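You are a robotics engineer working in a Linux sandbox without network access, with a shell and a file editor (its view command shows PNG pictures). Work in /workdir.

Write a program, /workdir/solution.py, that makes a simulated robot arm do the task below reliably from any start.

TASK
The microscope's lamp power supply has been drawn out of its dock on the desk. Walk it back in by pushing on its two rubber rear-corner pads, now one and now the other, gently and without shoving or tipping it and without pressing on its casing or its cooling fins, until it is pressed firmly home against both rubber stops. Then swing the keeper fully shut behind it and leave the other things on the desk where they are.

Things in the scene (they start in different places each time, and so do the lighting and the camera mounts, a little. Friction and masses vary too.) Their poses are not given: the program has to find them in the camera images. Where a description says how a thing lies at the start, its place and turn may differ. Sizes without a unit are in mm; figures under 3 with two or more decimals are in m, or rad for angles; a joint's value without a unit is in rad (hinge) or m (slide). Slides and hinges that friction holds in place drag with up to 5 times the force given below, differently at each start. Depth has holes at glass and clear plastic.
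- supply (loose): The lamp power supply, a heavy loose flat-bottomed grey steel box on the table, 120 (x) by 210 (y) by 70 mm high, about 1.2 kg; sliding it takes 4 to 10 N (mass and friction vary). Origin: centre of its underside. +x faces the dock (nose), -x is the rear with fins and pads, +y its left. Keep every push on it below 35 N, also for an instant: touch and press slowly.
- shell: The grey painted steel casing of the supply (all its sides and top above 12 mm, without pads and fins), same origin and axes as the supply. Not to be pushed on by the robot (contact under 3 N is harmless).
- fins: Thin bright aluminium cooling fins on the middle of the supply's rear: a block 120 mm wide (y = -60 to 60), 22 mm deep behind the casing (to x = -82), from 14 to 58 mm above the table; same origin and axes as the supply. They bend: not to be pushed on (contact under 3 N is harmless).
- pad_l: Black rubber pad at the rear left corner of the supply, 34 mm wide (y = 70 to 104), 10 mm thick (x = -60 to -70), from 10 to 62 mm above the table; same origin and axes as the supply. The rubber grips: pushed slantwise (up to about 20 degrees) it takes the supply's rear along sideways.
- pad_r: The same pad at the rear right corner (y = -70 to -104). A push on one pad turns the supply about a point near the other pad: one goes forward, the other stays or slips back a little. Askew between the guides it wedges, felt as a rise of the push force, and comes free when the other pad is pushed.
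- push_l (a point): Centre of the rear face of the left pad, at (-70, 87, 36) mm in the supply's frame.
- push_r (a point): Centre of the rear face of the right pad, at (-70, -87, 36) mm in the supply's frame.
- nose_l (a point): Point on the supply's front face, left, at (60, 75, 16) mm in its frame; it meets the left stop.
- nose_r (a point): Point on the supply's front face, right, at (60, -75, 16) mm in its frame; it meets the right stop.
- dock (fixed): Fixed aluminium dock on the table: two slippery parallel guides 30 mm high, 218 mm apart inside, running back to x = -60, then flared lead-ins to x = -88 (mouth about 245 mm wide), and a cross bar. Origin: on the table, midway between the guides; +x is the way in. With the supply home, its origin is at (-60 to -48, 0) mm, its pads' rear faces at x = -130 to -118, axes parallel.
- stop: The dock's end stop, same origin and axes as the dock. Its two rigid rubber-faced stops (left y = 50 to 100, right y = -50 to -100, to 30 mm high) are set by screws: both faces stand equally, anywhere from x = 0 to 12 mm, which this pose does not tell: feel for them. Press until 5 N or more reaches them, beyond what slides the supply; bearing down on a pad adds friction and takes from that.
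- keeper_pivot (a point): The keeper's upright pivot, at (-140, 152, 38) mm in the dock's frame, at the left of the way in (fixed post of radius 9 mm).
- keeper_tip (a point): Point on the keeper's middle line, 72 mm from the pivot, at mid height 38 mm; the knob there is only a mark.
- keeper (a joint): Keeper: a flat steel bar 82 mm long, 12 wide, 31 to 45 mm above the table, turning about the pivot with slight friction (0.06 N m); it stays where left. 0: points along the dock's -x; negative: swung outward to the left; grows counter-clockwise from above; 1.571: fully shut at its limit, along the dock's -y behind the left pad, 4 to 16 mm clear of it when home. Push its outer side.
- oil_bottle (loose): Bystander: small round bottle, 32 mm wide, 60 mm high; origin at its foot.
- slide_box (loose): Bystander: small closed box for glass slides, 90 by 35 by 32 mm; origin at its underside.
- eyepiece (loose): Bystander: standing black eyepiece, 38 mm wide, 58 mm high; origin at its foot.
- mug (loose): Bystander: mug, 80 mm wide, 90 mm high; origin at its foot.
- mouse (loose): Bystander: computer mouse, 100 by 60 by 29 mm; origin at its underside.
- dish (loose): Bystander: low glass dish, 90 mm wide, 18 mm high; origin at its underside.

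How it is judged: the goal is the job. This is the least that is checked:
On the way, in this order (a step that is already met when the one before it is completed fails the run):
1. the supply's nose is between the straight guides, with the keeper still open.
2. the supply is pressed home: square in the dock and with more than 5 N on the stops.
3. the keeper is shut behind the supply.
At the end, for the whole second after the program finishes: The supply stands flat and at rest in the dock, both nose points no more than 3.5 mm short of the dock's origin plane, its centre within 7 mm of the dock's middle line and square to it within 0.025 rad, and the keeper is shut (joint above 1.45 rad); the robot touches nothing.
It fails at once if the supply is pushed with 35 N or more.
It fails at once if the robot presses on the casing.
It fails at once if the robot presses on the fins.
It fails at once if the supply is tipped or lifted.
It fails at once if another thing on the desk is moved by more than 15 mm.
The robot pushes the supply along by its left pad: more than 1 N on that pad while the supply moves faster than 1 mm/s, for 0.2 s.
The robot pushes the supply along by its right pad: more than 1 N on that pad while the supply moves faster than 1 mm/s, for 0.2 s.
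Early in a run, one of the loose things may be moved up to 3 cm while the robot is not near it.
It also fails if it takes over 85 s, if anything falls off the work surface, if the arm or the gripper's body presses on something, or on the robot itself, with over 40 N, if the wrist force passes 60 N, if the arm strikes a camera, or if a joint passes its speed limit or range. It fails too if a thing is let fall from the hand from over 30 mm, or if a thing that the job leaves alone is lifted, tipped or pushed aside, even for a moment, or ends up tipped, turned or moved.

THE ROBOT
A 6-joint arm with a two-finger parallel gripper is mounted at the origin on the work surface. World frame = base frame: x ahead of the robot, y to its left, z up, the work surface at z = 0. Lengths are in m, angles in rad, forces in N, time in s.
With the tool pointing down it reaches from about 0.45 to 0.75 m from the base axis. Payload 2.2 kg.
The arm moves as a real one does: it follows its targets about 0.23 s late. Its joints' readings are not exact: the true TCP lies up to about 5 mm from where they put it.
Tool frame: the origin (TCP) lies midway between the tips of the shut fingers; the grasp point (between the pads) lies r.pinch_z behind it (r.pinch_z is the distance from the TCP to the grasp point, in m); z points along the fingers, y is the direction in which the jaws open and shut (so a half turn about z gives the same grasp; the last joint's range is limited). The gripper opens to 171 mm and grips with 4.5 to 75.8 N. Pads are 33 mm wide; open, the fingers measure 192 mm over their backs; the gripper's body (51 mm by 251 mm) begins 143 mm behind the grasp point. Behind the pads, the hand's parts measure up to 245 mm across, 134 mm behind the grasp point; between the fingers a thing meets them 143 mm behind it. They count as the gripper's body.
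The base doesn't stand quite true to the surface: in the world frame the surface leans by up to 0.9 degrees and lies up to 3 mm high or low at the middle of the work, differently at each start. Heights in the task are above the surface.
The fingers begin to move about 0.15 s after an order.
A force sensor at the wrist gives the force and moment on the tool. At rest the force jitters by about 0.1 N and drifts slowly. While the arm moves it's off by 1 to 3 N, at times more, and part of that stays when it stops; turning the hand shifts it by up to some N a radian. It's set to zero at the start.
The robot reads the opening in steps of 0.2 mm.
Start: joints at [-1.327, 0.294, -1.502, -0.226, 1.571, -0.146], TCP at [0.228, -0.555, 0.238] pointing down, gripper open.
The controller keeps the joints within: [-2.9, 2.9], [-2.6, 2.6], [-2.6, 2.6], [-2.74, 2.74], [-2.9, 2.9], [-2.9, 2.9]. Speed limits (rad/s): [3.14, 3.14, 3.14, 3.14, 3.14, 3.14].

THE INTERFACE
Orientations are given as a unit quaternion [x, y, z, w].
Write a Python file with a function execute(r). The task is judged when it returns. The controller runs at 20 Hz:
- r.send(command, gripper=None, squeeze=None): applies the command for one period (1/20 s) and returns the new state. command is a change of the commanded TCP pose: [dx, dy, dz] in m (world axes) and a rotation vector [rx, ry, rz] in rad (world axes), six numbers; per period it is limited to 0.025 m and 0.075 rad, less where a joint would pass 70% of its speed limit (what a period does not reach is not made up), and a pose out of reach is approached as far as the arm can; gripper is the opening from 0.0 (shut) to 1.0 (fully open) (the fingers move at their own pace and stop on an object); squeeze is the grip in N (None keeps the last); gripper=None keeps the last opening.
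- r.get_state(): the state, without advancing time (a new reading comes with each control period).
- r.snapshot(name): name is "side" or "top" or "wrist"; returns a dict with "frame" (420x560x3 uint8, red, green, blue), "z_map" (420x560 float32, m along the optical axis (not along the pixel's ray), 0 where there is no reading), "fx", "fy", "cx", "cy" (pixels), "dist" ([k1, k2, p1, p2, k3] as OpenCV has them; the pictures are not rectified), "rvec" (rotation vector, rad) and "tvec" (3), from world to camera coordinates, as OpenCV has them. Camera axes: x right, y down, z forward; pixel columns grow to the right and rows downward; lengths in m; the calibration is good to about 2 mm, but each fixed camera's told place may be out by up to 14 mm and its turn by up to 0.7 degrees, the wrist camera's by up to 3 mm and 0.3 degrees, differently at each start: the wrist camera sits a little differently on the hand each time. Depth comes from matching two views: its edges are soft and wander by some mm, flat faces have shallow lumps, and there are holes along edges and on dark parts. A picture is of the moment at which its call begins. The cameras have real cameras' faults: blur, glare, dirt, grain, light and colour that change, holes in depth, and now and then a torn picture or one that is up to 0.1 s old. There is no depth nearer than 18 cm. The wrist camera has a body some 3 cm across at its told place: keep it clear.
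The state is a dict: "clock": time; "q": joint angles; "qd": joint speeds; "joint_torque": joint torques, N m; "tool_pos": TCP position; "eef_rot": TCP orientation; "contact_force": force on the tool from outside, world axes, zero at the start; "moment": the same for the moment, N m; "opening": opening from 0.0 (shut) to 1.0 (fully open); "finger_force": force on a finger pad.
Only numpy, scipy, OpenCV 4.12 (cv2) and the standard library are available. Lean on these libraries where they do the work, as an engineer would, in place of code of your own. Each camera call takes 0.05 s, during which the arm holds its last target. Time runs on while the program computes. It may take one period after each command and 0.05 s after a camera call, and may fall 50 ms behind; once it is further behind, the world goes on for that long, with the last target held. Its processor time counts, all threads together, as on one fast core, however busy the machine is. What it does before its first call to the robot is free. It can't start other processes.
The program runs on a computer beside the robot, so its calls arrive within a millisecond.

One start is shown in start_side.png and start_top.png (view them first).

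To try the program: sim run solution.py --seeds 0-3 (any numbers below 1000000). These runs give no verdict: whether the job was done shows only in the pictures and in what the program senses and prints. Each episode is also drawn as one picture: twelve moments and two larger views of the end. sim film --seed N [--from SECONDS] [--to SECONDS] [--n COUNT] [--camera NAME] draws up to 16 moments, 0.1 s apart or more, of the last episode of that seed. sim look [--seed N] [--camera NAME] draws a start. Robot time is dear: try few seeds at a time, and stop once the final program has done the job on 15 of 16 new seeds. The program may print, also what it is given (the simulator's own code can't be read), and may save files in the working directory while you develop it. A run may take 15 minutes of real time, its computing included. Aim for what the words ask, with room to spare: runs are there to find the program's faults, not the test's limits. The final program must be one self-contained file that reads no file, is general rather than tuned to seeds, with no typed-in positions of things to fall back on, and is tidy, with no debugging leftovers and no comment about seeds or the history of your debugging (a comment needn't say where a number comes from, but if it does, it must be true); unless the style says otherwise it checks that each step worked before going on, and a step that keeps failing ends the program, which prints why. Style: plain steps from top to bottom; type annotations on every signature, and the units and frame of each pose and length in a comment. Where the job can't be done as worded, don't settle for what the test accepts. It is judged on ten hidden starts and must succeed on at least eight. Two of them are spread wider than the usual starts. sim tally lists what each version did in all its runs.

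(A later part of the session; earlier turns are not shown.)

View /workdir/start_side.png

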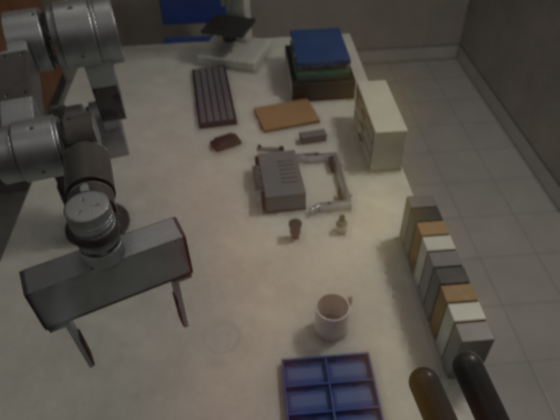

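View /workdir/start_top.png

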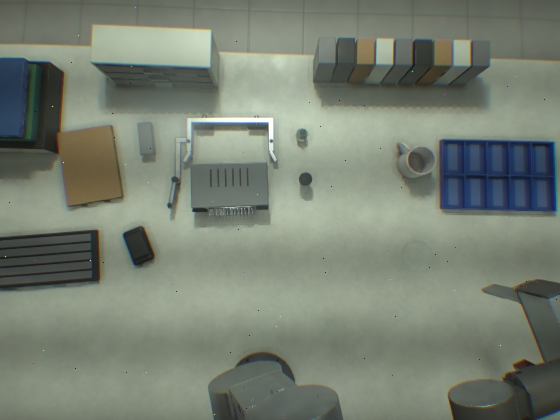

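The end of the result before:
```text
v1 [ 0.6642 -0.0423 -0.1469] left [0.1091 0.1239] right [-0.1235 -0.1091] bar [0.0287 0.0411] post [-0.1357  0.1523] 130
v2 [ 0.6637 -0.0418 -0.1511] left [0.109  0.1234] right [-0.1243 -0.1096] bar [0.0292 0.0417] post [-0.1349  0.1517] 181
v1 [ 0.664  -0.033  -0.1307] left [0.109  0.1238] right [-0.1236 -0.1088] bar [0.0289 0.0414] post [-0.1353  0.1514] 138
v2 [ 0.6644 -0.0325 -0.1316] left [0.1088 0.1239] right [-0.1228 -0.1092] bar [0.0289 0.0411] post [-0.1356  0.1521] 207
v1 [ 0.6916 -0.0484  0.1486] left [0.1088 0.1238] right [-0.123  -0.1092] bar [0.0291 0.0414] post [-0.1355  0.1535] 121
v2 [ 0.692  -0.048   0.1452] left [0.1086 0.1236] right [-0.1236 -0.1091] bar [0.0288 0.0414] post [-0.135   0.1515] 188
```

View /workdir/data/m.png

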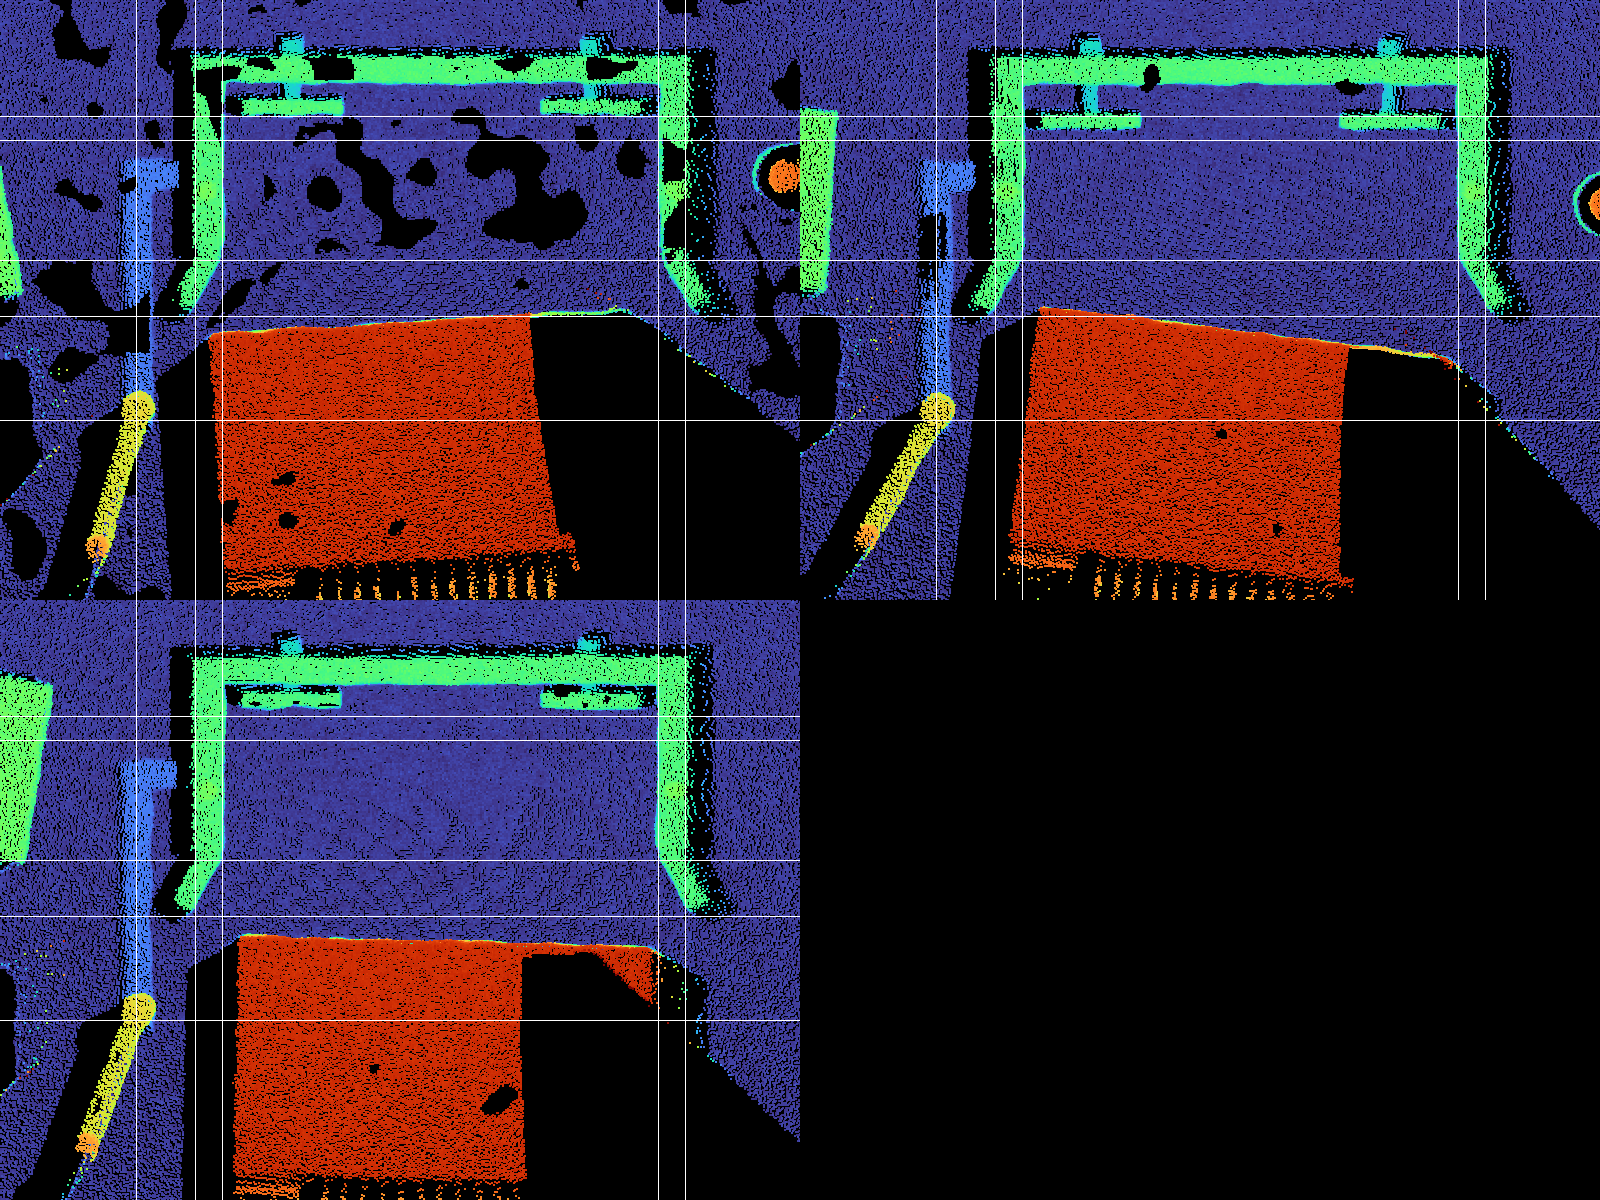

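```bash
cd /workdir; cat > solution.py <<'E'
"""Walk the lamp power supply into its dock, press it home and shut the keeper.

The jaws stay open, one finger behind each rubber pad. The hand rocks so that one
finger pushes while the other stands clear, and the wrist camera measures the supply
after every stroke.

Units are m, rad, N and s. Frames:
  world  the robot's base frame
  table  z = 0 on the measured desk top, x and y as near the world's as that allows
  dock   the dock's own frame, z = 0 on the desk top
A "pose" is (x, y, yaw) in a frame's plane; a "hand pose" is (x, y, z, yaw) of the TCP.
"""
from collections.abc import Callable
from dataclasses import dataclass
from functools import lru_cache
from typing import Any

import cv2
import numpy as np
from scipy.optimize import least_squares
from scipy.spatial.transform import Rotation
from scipy.stats import theilslopes

Array = np.ndarray
LEFT, RIGHT = 1, -1
PERIOD = 0.05  # s

# Supply, m, supply frame.
CASE_X, CASE_Y, CASE_TOP = 0.060, 0.105, 0.070  # half depth, half width, height
PAD_X, PAD_Y = -0.070, 0.087  # centre of the left pad's rear face
NOSE_Y = 0.075  # left nose point

# Dock and keeper, m, dock frame.
RAIL_TOP, RAIL_HALF_WIDTH = 0.030, 0.007
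RAIL_LINE = np.array([[-0.083, 0.128], [-0.059, 0.116], [0.030, 0.116],
                      [0.030, -0.116], [-0.059, -0.116], [-0.083, -0.128]])  # middle line
GUIDES_START = -0.060  # x where the straight guides begin
STOPS_FROM, STOPS_TO = -0.004, 0.016  # x range of the stops' faces, with measuring error
PIVOT = np.array([-0.140, 0.152])
KEEPER_HALF_WIDTH, KEEPER_TOP = 0.006, 0.045
KEEPER_SHUT = np.pi / 2  # rad

# Hand, m, tool frame unless said otherwise.
FINGER_HALF_WIDTH, FINGER_THICKNESS = 0.0155, 0.0105
FULL_OPENING, WALK_OPENING = 0.171, 0.162
FINGER_Y = (WALK_OPENING + FINGER_THICKNESS) / 2  # middle of a finger while walking
PUSH_Z, KEEPER_Z, CLEAR_Z = 0.027, 0.035, 0.105  # fingertips above the desk
LEAN = 0.025  # rad; the fingertips lead, so that they push low on the pads

# Pushing.
IDLE_GAP, READY_GAP = 0.005, 0.001  # m from a pad to the idle and to the working finger
MAX_SLANT = 0.26  # rad between a push and the supply's x axis
WALK_SPEED, FEEL_SPEED = 0.012, 0.004  # m/s
JAM_FORCE, PRESS_FORCE, KEEPER_FORCE = 14.0, 19.0, 10.0  # N


class StepFailed(Exception):
    """A step did not work, and trying again did not help."""


# ---------------------------------------------------------------- geometry

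def turn(yaw: float) -> Array:
    """2x2 rotation by yaw (rad)."""
    return np.array([[np.cos(yaw), -np.sin(yaw)], [np.sin(yaw), np.cos(yaw)]])


def place(pose: Array, x: float, y: float) -> Array:
    """The point (x, y) (m) of a body, in the frame in which the body's pose is given."""
    return pose[:2] + turn(pose[2]) @ (x, y)


def in_body(pose: Array, points: Array) -> Array:
    """Points (N x 2, m, in the pose's frame) in the frame of the body at that pose."""
    return (points - pose[:2]) @ turn(pose[2])


@dataclass
class Frame:
    """A frame's origin (m) and axes in the world."""
    origin: Array
    axes: Rotation

    def at(self, pose: Array) -> "Frame":
        """The frame of a body that stands at a pose in this frame."""
        return Frame(self.origin + self.axes.apply([*pose[:2], 0.0]),
                     self.axes * Rotation.from_euler("z", pose[2]))


WORLD = Frame(np.zeros(3), Rotation.identity())


# ---------------------------------------------------------------- seeing

@lru_cache
def pixel_rays(shape: tuple[int, int], fx: float, fy: float, cx: float, cy: float,
               dist: tuple[float, ...]) -> Array:
    """Each pixel's ray at unit depth, camera frame."""
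    pixels = np.dstack(np.meshgrid(np.arange(shape[1]), np.arange(shape[0]))).astype(np.float32)
    matrix = np.array([[fx, 0, cx], [0, fy, cy], [0, 0, 1]])
    rays = cv2.undistortPoints(pixels.reshape(-1, 1, 2), matrix, np.array(dist))
    return np.dstack([rays.reshape(*shape, 2), np.ones(shape, np.float32)])


def cloud(shot: dict[str, Any], frame: Frame) -> Array:
    """Each pixel's point (m) in the frame; NaN where there is no depth."""
    depth = np.where(shot["z_map"] > 0, shot["z_map"], np.nan)
    rays = pixel_rays(depth.shape, shot["fx"], shot["fy"], shot["cx"], shot["cy"],
                      tuple(shot["dist"]))
    to_camera = Rotation.from_rotvec(shot["rvec"])
    axes = (to_camera * frame.axes).inv().as_matrix()
    origin = to_camera.apply(frame.origin) + shot["tvec"]
    return cv2.transform(rays * depth[..., None], np.c_[axes, -axes @ origin])


def find_table(shot: dict[str, Any]) -> Frame:
    """The table frame, from the desk top within the arm's reach."""
    points = cloud(shot, WORLD)[::4, ::4].reshape(-1, 3).astype(float)
    points = points[(abs(points[:, 2]) < 0.04) & (np.hypot(*points[:, :2].T) < 0.85)]
    if len(points) < 500:
        raise StepFailed("the desk top is not seen")
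    basis = np.c_[points[:, :2], np.ones(len(points))]
    plane = np.array([0.0, 0.0, np.median(points[:, 2])])
    for band in (0.012, 0.008, 0.005, 0.003, 0.003):  # m
        near = abs(basis @ plane - points[:, 2]) < band
        plane = np.linalg.lstsq(basis[near], points[near, 2], rcond=None)[0]
    return Frame(np.array([0.0, 0.0, plane[2]]), Rotation.from_rotvec([plane[1], -plane[0], 0.0]))


def patches(points: Array, mask: Array) -> list[Array]:
    """The points of each sizeable connected patch of the mask, largest first."""
    mask = cv2.medianBlur(mask.astype(np.uint8), 3) & mask
    count, labels, stats, _ = cv2.connectedComponentsWithStats(mask, connectivity=4)
    area = stats[:, cv2.CC_STAT_AREA]
    return [points[labels == k] for k in sorted(range(1, count), key=lambda k: -area[k])
            if area[k] > 400]


def box_around(points: Array) -> tuple[Array, Array]:
    """Pose and (x, y) size (m) of the tightest box, its x axis within 45 degrees of the frame's."""
    centre, _, degrees = cv2.minAreaRect(points[:, :2].astype(np.float32))
    pose = np.array([*centre, (np.radians(degrees) + np.pi / 4) % (np.pi / 2) - np.pi / 4])
    return pose, np.ptp(in_body(pose, points[:, :2]), axis=0)


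def spot_supply(shot: dict[str, Any]) -> Array:
    """Rough pose of the supply, world frame, from a fixed camera."""
    points = cloud(shot, find_table(shot))
    for patch in patches(points, abs(points[..., 2] - CASE_TOP) < 0.009):
        pose, size = box_around(patch)
        if np.all(abs(size - (2 * CASE_X, 2 * CASE_Y)) < 0.03):
            return pose
    raise StepFailed("nothing of the supply's size is seen")


def outline(along: Array, outward: Array) -> tuple[Array, Array]:
    """The outermost point in each 4 mm strip along an edge, as (along, outward) in m."""
    strip = ((along - along.min()) / 0.004).astype(int)
    reach = np.full(strip.max() + 1, -np.inf)
    np.maximum.at(reach, strip, outward)
    seen = np.flatnonzero(np.isfinite(reach))
    return along.min() + (seen + 0.5) * 0.004, reach[seen]


def find_supply(shot: dict[str, Any], frame: Frame) -> Array:
    """Pose of the supply in the frame, from the rear and side edges of its top (wrist camera)."""
    points = cloud(shot, frame)
    tops = patches(points, abs(points[..., 2] - CASE_TOP) < 0.004)
    if not tops:
        raise StepFailed("the supply's top is not seen")
    top = tops[0][:, :2].astype(float)
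    pose, _ = box_around(top)

    x, y = in_body(pose, top).T
    along, rear = outline(y, -x)
    on_edge = rear > np.percentile(rear, 75) - 0.008
    pose[2] += np.arctan(theilslopes(rear[on_edge], along[on_edge]).slope)

    x, y = in_body(pose, top).T
    edges = []
    for along, outward in ((y, -x), (x, y), (x, -y)):
        reach = outline(along, outward)[1]
        edges.append(reach[abs(reach - np.percentile(reach, 80)) < 0.0025])
    if len(edges[0]) < 20 or min(len(edges[1]), len(edges[2])) < 5:
        raise StepFailed("the supply's edges are not seen clearly")
    rear, left, right = (np.median(edge) for edge in edges)
    if abs(left + right - 2 * CASE_Y) > 0.005:
        raise StepFailed("the top that is seen does not have the supply's width")
    return np.array([*place(pose, CASE_X - rear, (left - right) / 2), pose[2]])


def rail_distance(points: Array) -> Array:
    """Distance (m) of points (N x 2, dock frame) from the middle line of the dock's rails."""
    start, span = RAIL_LINE[:-1], np.diff(RAIL_LINE, axis=0)
    offset = points[:, None] - start
    share = np.clip((offset * span).sum(2) / (span ** 2).sum(1), 0, 1)
    return np.linalg.norm(offset - share[..., None] * span, axis=2).min(1)


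def find_dock(shot: dict[str, Any], table: Frame, supply: Array) -> Array:
    """Pose of the dock, table frame, searched for ahead of the supply (pose, table frame)."""
    points = cloud(shot, table)
    tops = points[abs(points[..., 2] - RAIL_TOP) < 0.003][:, :2].astype(float)

    cell, size, half = 0.002, 240, 80  # m per cell; cells across the map and half the pattern
    corner = place(supply, 0.15, 0.0) - cell * size / 2
    cells = np.round((tops - corner) / cell).astype(int)
    cells = cells[np.all((cells >= 0) & (cells < size), axis=1)]
    seen = np.zeros((size, size), np.float32)
    seen[cells[:, 1], cells[:, 0]] = 1
    matches = []
    for yaw in supply[2] + np.arange(-0.5, 0.51, 0.04):
        pattern = np.zeros((2 * half, 2 * half), np.float32)
        line = np.round(RAIL_LINE @ turn(yaw).T / cell + half).astype(np.int32)
        cv2.polylines(pattern, [line], False, 1.0, 6)
        _, score, _, spot = cv2.minMaxLoc(cv2.matchTemplate(seen, pattern, cv2.TM_CCORR))
        matches.append((score / pattern.sum(), *(corner + (np.array(spot) + half) * cell), yaw))
    score, *pose = max(matches)
    if score < 0.35:
        raise StepFailed("the dock is not seen")

    pose = np.array(pose)
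    for band in (0.005, 0.002):  # m outside the rails
        rails = tops[rail_distance(in_body(pose, tops)) < RAIL_HALF_WIDTH + band]
        pose = least_squares(
            lambda p: np.maximum(rail_distance(in_body(p, rails)) - RAIL_HALF_WIDTH + 0.002, 0),
            pose, loss="soft_l1", f_scale=0.002, gtol=1e-12).x
    return pose


def find_keeper(shot: dict[str, Any], dock: Frame) -> float:
    """The keeper's angle (rad)."""
    points = cloud(shot, dock)
    arm = PIVOT - points[abs(points[..., 2] - KEEPER_TOP) < 0.004][:, :2]
    radius, angle = np.hypot(*arm.T), np.arctan2(arm[:, 1], arm[:, 0])
    on_bar = (radius > 0.015) & (radius < 0.064)
    radius, angle = radius[on_bar], angle[on_bar]
    trials = np.arange(-1.5, KEEPER_SHUT + 0.1, 0.02)
    votes = abs(angle - trials[:, None]) * radius < KEEPER_HALF_WIDTH + 0.001
    best = votes[np.argmax(votes.sum(1))]
    if best.sum() < 40:
        raise StepFailed("the keeper is not seen")
    return float(np.average(angle[best], weights=radius[best] ** 2))


# ---------------------------------------------------------------- moving

class Hand:
    """The robot's hand, driven through hand poses in a frame of choice."""

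    def __init__(self, robot: Any) -> None:
        self.robot = robot
        self.frame = WORLD
        self.opening = WALK_OPENING  # m
        self.state = robot.get_state()
        self.force_zero = np.zeros(3)  # N, world axes
        self.sync()

    def sync(self) -> None:
        """Take the resting, free hand's place (world frame) as the commanded one."""
        self.sent_pos = np.array(self.state["tool_pos"])
        self.sent_rot = Rotation.from_quat(self.state["eef_rot"])

    def pose_of(self, pos: Array, rot: Rotation) -> Array:
        """A TCP position (m) and orientation in the world as a hand pose."""
        to_frame = self.frame.axes.inv()
        ahead = (to_frame * rot).apply([1.0, 0.0, 0.0])
        return np.array([*to_frame.apply(pos - self.frame.origin), np.arctan2(ahead[1], ahead[0])])

    def target(self) -> Array:
        """The commanded hand pose."""
        return self.pose_of(self.sent_pos, self.sent_rot)

    def pose(self) -> Array:
        """The measured hand pose."""
        return self.pose_of(self.state["tool_pos"], Rotation.from_quat(self.state["eef_rot"]))

    def force(self) -> Array:
        """Force (N, frame's axes) that the hand exerts."""
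        return self.frame.axes.inv().apply(self.force_zero - self.state["contact_force"])

    def step(self, pose: Array) -> None:
        """Command a hand pose for one period."""
        pos = self.frame.origin + self.frame.axes.apply(pose[:3])
        rot = self.frame.axes * Rotation.from_euler("ZYX", [pose[3], -LEAN, np.pi])
        change = np.r_[pos - self.sent_pos, (rot * self.sent_rot.inv()).as_rotvec()]
        self.state = self.robot.send(change, gripper=self.opening / FULL_OPENING)
        self.sent_pos, self.sent_rot = pos, rot

    def hold(self, seconds: float) -> None:
        """Keep the commanded pose."""
        for _ in range(round(seconds / PERIOD)):
            self.step(self.target())

    def tare(self) -> None:
        """Zero the force reading; the hand must be free and at rest."""
        readings = []
        for _ in range(3):
            self.hold(PERIOD)
            readings.append(self.state["contact_force"])
        self.force_zero = np.mean(readings, axis=0)

    def travel(self, goal: Array, seconds: float) -> None:
        """Go to a hand pose through free space, easing in and out."""
        start = self.target()
        for share in np.linspace(0, 1, round(seconds / PERIOD) + 1)[1:]:
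            self.step(start + (goal - start) * share ** 2 * (3 - 2 * share))

    def slide(self, goal: Array, seconds: float, limit: float) -> bool:
        """Go steadily to a hand pose; give way and return False if the force passes limit (N)."""
        start = self.target()
        for share in np.linspace(0, 1, int(np.ceil(seconds / PERIOD)) + 1)[1:]:
            self.step(start + (goal - start) * share)
            if np.linalg.norm(self.force()) > limit:
                self.step(self.pose())
                return False
        return True

    def look(self, find: Callable[[dict[str, Any]], Any], cameras: tuple[str, ...] = ("wrist",)) -> Any:
        """What find makes of a new picture; a poor picture is taken again."""
        for camera in cameras * 5:
            try:
                return find(self.robot.snapshot(camera))
            except StepFailed as failure:
                reason = str(failure)
        raise StepFailed(reason)


# ---------------------------------------------------------------- the job

def behind(supply: Array, side: int, gap: float, idle_gap: float, z: float = PUSH_Z) -> Array:
    """Hand pose (supply pose's frame) with one finger gap (m) behind its pad, the other idle_gap."""
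    centre = place(supply, PAD_X - FINGER_HALF_WIDTH - (gap + idle_gap) / 2, 0.0)
    return np.array([*centre, z, supply[2] - side * (idle_gap - gap) / (2 * FINGER_Y)])


def after_stroke(supply: Array, side: int, length: float, slant: float) -> Array:
    """The supply's pose once a pad has gone length (m) at slant (rad) to the supply's x axis."""
    pad = place(supply, PAD_X + length * np.cos(slant), side * PAD_Y + length * np.sin(slant))
    yaw = supply[2] - side * length * np.cos(slant) / (2 * PAD_Y)
    return np.array([*(pad - turn(yaw) @ (PAD_X, side * PAD_Y)), yaw])


def plan_stroke(supply: Array, side: int) -> tuple[float, float]:
    """Length (m) and slant (rad) of a stroke on one pad of the supply (pose, dock frame).

    The slant brings the rear to the dock's middle line. The length swings the nose across
    that line by no more than the guides leave room for.
    """
    rear, nose = place(supply, PAD_X, 0.0), place(supply, CASE_X, 0.0)
    slant = np.clip(-rear[1] / 0.025 - supply[2] + side * 0.1, -MAX_SLANT, MAX_SLANT)
    swing = np.interp(nose[0], [GUIDES_START - 0.03, GUIDES_START - 0.01], [0.006, 0.003])
    swing_per_length = (CASE_X - PAD_X) / (2 * PAD_Y) - side * np.sin(slant + supply[2])
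    return float(np.clip((side * nose[1] + swing) / swing_per_length, 0.003, 0.018)), float(slant)


def survey(hand: Hand) -> tuple[Frame, float]:
    """Find the dock's frame and the keeper's angle (rad) from above the supply."""
    supply = hand.look(spot_supply, ("top", "side"))
    view = np.array([*place(supply, 0.04, 0.0), 0.28, supply[2]])  # world frame
    hand.travel(view, 2.6)
    hand.hold(0.6)
    hand.sync()

    def read(shot: dict[str, Any]) -> tuple[Frame, float]:
        table = find_table(shot)
        dock = table.at(find_dock(shot, table, find_supply(shot, table)))
        return dock, find_keeper(shot, dock)

    return hand.look(read)


def measure_supply(hand: Hand) -> Array:
    """The supply's pose, dock frame."""
    return hand.look(lambda shot: find_supply(shot, hand.frame))


def get_behind(hand: Hand) -> Array:
    """Lower the fingers behind the pads; returns the supply's pose, dock frame."""
    gap = 0.009  # m
    hand.travel(behind(measure_supply(hand), LEFT, gap, gap, CLEAR_Z), 1.4)
    hand.hold(0.4)
    hand.tare()
    supply = measure_supply(hand)
    hand.travel(behind(supply, LEFT, gap, gap, CLEAR_Z - 0.02), 0.5)
    if not hand.slide(behind(supply, LEFT, gap, gap), 1.2, JAM_FORCE):
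        raise StepFailed("the fingers met something on the way down behind the supply")
    hand.hold(0.4)
    hand.tare()
    return measure_supply(hand)


def walk_in(hand: Hand, supply: Array) -> None:
    side = LEFT if place(supply, CASE_X, 0.0)[1] > 0 else RIGHT
    for _ in range(40):
        length, slant = plan_stroke(supply, side)
        goal = after_stroke(supply, side, length, slant)
        near = place(goal, CASE_X, side * 0.1)[0] > STOPS_FROM
        hand.travel(behind(supply, side, READY_GAP, IDLE_GAP), 0.3)
        free = hand.slide(behind(goal, side, 0.0, IDLE_GAP), (length + READY_GAP) / (FEEL_SPEED if near else WALK_SPEED),
                          PRESS_FORCE if near else JAM_FORCE)
        hand.hold(0.35)
        supply = measure_supply(hand)
        tip = place(hand.pose()[[0, 1, 3]], FINGER_HALF_WIDTH, side * FINGER_Y)
        print(hand.state["clock"], side, round(length * 1e3, 1), round(slant, 2), free, (goal * 1e3).round(1), (supply * 1e3).round(1),
              "nose", (place(supply, CASE_X, 0) * 1e3).round(1), "rear", (place(supply, PAD_X, 0) * 1e3).round(1), "tip", (in_body(supply, tip) * 1e3).round(1), hand.force().round(1))
        if near and not free:
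            hand.count = getattr(hand, "count", 0) + 1
            if hand.count >= 3:
                break
        if not free or side * place(supply, CASE_X, 0.0)[1] < 0.002:
            side = -side
    hand.travel(behind(supply, side, 0.008, 0.008), 0.5)


def execute(r: Any) -> None:
    hand = Hand(r)
    try:
        hand.frame, keeper = survey(hand)
        print(hand.frame.origin, hand.frame.axes.as_rotvec(), keeper)
        supply = get_behind(hand)
        print(supply)
        walk_in(hand, supply)
    except StepFailed as failure:
        print(f"Stopped: {failure}")
E
cat > dev/wrap.py <<'E'

_execute = execute
def execute(r):
    import pickle, time
    class W:
        def __init__(s): s.log=[]; s.shots=[]; s.pinch_z=r.pinch_z
        def get_state(s): return r.get_state()
        def send(s,c,gripper=None,squeeze=None):
            st=r.send(c,gripper=gripper,squeeze=squeeze); h=HANDS[0]
            s.log.append((st,np.array(c),h.sent_pos+c[:3],h.force_zero.copy(),h.frame.origin,h.frame.axes.as_quat())); return st
        def snapshot(s,n):
            t=r.get_state(); x=r.snapshot(n); s.shots.append((n,t,x)); return x
    HANDS=[]; oi=Hand.__init__
    def init(s,rb): HANDS.append(s); oi(s,rb)
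    Hand.__init__=init
    w=W()
    try: _execute(w)
    finally:
        Hand.__init__=oi
        tag='%d'%(time.time()*1000%1e9); print('log',tag)
        pickle.dump((w.log,w.shots),open('/workdir/data/run_%s.pkl'%tag,'wb'))
E
cat > dev/run.sh <<'E'
cd /workdir; cat solution.py dev/wrap.py > dev/logged.py; sim run dev/logged.py --seeds $1
E
cat > dev/off1.py <<'E'
import sys,time; sys.path[:0]=['dev','.']
import pickle,glob,numpy as np, solution as S
np.set_printoptions(precision=4,suppress=True,linewidth=200)
for f in sorted(glob.glob('data/p1*')):
    d=pickle.load(open(f,'rb'))
    for n in('top','side'):
        try: print(n,S.spot_supply(d['start'][n]))
        except S.StepFailed as e: print(n,e)
    s=d['v1']['wrist'];t0=time.time();T=S.find_table(s);sp=S.find_supply(s,T);dk=S.find_dock(s,T,sp);D=T.at(dk);print(sp,dk,S.find_keeper(s,D),time.time()-t0)
    print(S.find_dock(d['v2']['wrist'],T,sp))
    for k in('v1','v2','v3','v4','v5','v6'):
        t0=time.time()
        try: print(k,S.find_supply(d[k]['wrist'],D),round(time.time()-t0,3), end=' ');print(S.find_keeper(d[k]['wrist'],D))
        except S.StepFailed as e: print(k,e)
E
python3 dev/off1.py
```

```text
top [ 0.5266 -0.012  -0.0982]
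side [ 0.506  -0.0095 -0.0738]
[ 0.5166 -0.0118 -0.0764] [ 0.669  -0.0427 -0.1495] -0.2740251321408093 0.13663220405578613
[ 0.6691 -0.0429 -0.1522]
v1 [-0.1553  0.0079  0.0731] 0.007 -0.2740251321408093
v2 the top that is seen does not have the supply's width
v3 [-0.156  0.008  0.057] 0.009 -0.25243622187869713
v4 [-0.1558  0.0078  0.0657] 0.014 -0.25175496961303445
v5 [-0.1561  0.0078  0.0614] 0.018 v5 the keeper is not seen
v6 [-0.156   0.0076  0.0623] 0.02 v6 the keeper is not seen
top [ 0.5229 -0.0064 -0.2257]
side [ 0.5268  0.0006 -0.2564]
[ 0.5115 -0.0082 -0.257 ] [ 0.6691 -0.0336 -0.1305] -0.4992116772022764 0.11772370338439941
[ 0.6692 -0.0332 -0.1312]
v1 [-0.1595  0.0047 -0.1265] 0.009 -0.4992116772022764
v2 the top that is seen does not have the supply's width
v3 [-0.1602  0.005  -0.1196] 0.009 -0.48203802676120233
v4 [-0.1602  0.0044 -0.1244] 0.012 -0.46938778545226845
v5 [-0.1605  0.0049 -0.1252] 0.017 v5 the keeper is not seen
v6 [-0.1605  0.0047 -0.1263] 0.017 v6 the keeper is not seen
top [ 0.5232 -0.0598  0.1322]
side [ 0.5371 -0.0851  0.1161]
[ 0.5341 -0.073   0.124 ] [ 0.6968 -0.0476  0.1478] -0.34728887928032676 0.11442446708679199
[ 0.6971 -0.0473  0.1459]
v1 [-0.1647 -0.0012 -0.0237] 0.006 -0.34728887928032676
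v2 [-0.1652 -0.0006 -0.0263] 0.007 -0.351262583411923
v3 [-0.1651 -0.0009 -0.0284] 0.009 -0.358336938169614
v4 [-0.1649 -0.0006 -0.0246] 0.01 -0.3490750588820251
v5 [-0.1651 -0.0006 -0.0254] 0.013 v5 the keeper is not seen
v6 [-0.1651 -0.0007 -0.027 ] 0.014 v6 the keeper is not seen
```

```bash
cd /workdir; bash dev/run.sh 0
```

```text
seed 0: ran (61.57 s, 0.17 s of it while the program computed)
  peaks (forces smoothed over 0.04 s; joint_speed as a share of its limit): {'wrist_N': 26.89, 'joint_speed': 0.3}
  printed:
    [ 0.66906899 -0.0428616  -0.00128843] [ 0.00912647  0.00692706 -0.14857883] -0.27786653158101104
    [-0.155976    0.00809112  0.06017971]
    9.975 1 18.0 -0.12 True [-146.9   -0.2  -42.6] [-145.9    1.6  -17. ] nose [-85.9   0.5] rear [-215.9    2.7] tip [-68.9  86.1] [ 1.  -1.6  0.4]
    11.525 -1 9.0 -0.19 True [-141.5    3.2   33.7] [-141.5    3.    27. ] nose [-81.5   4.7] rear [-211.5    1.1] tip [-69.4 -85.7] [ 1.7  1.  -1.2]
    13.475 1 13.5 0.03 True [-134.8   -1.6  -50.8] [-134.3   -0.8  -34.6] nose [-74.4  -2.8] rear [-204.3    1.7] tip [-69.2  86.4] [ 1.2 -1.5 -0.8]
    15.225 -1 11.2 -0.13 True [-128.8    1.9   29. ] [-128.8    1.8   23.9] nose [-68.9   3.2] rear [-1.988e+02  1.000e-01] tip [-69.5 -85.6] [ 1.7  0.6 -1.4]
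    16.825 1 9.5 0.07 True [-124.1   -1.1  -30.8] [-124.2   -0.6  -21.2] nose [-64.2  -1.9] rear [-194.2    0.9] tip [-69.2  86.3] [ 1.  -1.7 -1.1]
    18.275 -1 8.0 -0.11 True [-120.3    1.5   24.4] [-120.3    1.3   19.7] nose [-60.3   2.4] rear [-1.903e+02 -1.000e-01] tip [-69.7 -85.5] [1.4 0.7 0.6]
    19.775 1 8.5 0.08 True [-116.1   -1.2  -28.8] [-116.2   -0.3  -19.1] nose [-56.3  -1.5] rear [-186.2    1. ] tip [-69.2  86. ] [ 1.2 -1.8 -1.2]
    21.175 -1 7.4 -0.12 True [-112.6    1.6   23. ] [-112.5    1.2   17.8] nose [-52.5   2.3] rear [-182.5   -0. ] tip [-69.7 -85.5] [ 1.6  0.9 -0.2]
    22.675 1 8.2 0.08 True [-108.5   -1.2  -29.1] [-108.7   -0.6  -22. ] nose [-48.7  -1.9] rear [-178.7    1. ] tip [-69.3  86.1] [ 1.  -1.4 -1.1]
    24.175 -1 8.1 -0.12 True [-104.7    1.5   24. ] [-104.7    1.1   18.3] nose [-44.7   2.2] rear [-1.747e+02 -1.000e-01] tip [-69.5 -85.4] [1.3 0.4 0.9]
    25.675 1 8.1 0.09 True [-100.7   -1.3  -28.4] [-100.9   -0.5  -17.7] nose [-40.9  -1.6] rear [-170.9    0.7] tip [-69.   86.2] [ 1.2 -1.8 -1.3]
    27.075 -1 7.4 -0.11 True [-97.2   1.5  24.5] [-97.1   1.1  17.5] nose [-37.1   2.2] rear [-1.671e+02 -1.000e-01] tip [-69.6 -85.6] [1.3 0.7 0.9]
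    28.575 1 8.1 0.09 True [-93.1  -1.2 -28.6] [-93.2  -0.6 -19.6] nose [-33.2  -1.8] rear [-163.2    0.7] tip [-69.2  86.2] [ 0.4 -1.9 -1.3]
    30.025 -1 7.8 -0.11 True [-89.4   1.5  24.9] [-89.4   1.3  18.8] nose [-29.4   2.4] rear [-159.4   -0. ] tip [-69.5 -85.6] [1.4 0.3 0.8]
    31.525 1 8.4 0.08 True [-85.3  -1.2 -29.1] [-85.6  -0.5 -17.7] nose [-25.6  -1.6] rear [-155.6    0.7] tip [-68.8  86.3] [ 1.  -1.7 -1. ]
    32.975 -1 7.4 -0.11 True [-81.9   1.5  24.8] [-81.6   0.8  21.5] nose [-21.6   2.1] rear [-151.6   -0.7] tip [-69.9 -85.1] [ 1.6  0.7 -0.5]
    34.475 1 8.2 0.11 True [-77.5  -1.4 -25.5] [-77.9  -0.6 -19.7] nose [-18.   -1.8] rear [-147.9    0.8] tip [-69.2  85.8] [ 1.  -1.8 -1.2]
    35.925 -1 7.8 -0.11 True [-74.1   1.5  24.7] [-74.1   0.7  24.1] nose [-14.1   2.1] rear [-144.1   -1. ] tip [-69.8 -84.9] [ 1.7  0.9 -0.8]
    37.425 1 8.4 0.12 True [-70.   -1.5 -24. ] [-70.4  -0.8 -17.6] nose [-10.4  -1.8] rear [-140.4    0.4] tip [-69.3  85.9] [ 0.7 -1.5 -0.2]
    40.325 -1 7.7 -0.1 True [-66.6   1.4  26.4] [-66.5   1.   23.1] nose [-6.5  2.4] rear [-136.5   -0.6] tip [-69.6 -85.3] [ 1.6  0.9 -1.3]
    43.475 1 8.6 0.1 True [-62.3  -1.4 -26.2] [-62.4  -0.9 -17.6] nose [-2.4 -2. ] rear [-132.4    0.3] tip [-69.1  86.2] [ 1.  -1.5 -0.6]
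    46.425 -1 7.8 -0.09 True [-58.6   1.3  27.3] [-58.5   0.7  23.4] nose [1.5 2.1] rear [-128.5   -1. ] tip [-69.6 -85. ] [ 1.6  0.5 -1.2]
    49.475 1 8.3 0.12 True [-54.4  -1.5 -24.2] [-54.6  -1.  -15.6] nose [ 5.4 -2. ] rear [-1.246e+02  1.000e-01] tip [-69.1  86.2] [ 0.9 -1.3 -0.2]
    51.925 -1 7.7 -0.09 False [-50.8   1.2  28.5] [-52.9  -0.7   2.4] nose [ 7.1 -0.6] rear [-122.9   -0.9] tip [-69.4 -85.3] [ 11.8  -2.2 -11.5]
    53.875 1 3.9 0.13 True [-51.   -1.8 -20. ] [-52.8  -0.4  -5.8] nose [ 7.2 -0.8] rear [-122.8   -0. ] tip [-68.7  86. ] [ 18.7   3.6 -18.3]
    55.825 -1 5.8 -0.09 False [-49.9   1.3  27.5] [-52.8  -0.8  -1.6] nose [ 7.2 -0.8] rear [-122.8   -0.6] tip [-69.2 -85.4] [ 9.6 -2.1 -8.8]
    57.675 1 3.5 0.13 True [-51.1  -1.7 -21.3] [-52.7  -0.5  -6.5] nose [ 7.3 -0.8] rear [-122.7    0. ] tip [-68.8  86.3] [ 17.7   3.2 -17.9]
    59.625 -1 5.9 -0.09 False [-49.8   1.3  27.5] [-52.6  -0.7  -3.3] nose [ 7.4 -0.9] rear [-122.6   -0.5] tip [-69.3 -85.5] [ 9.4 -2.2 -8.3]
    log 218018947
seed 0 drawn, picture: /workdir/pics/film_5_0.png
1 run
```

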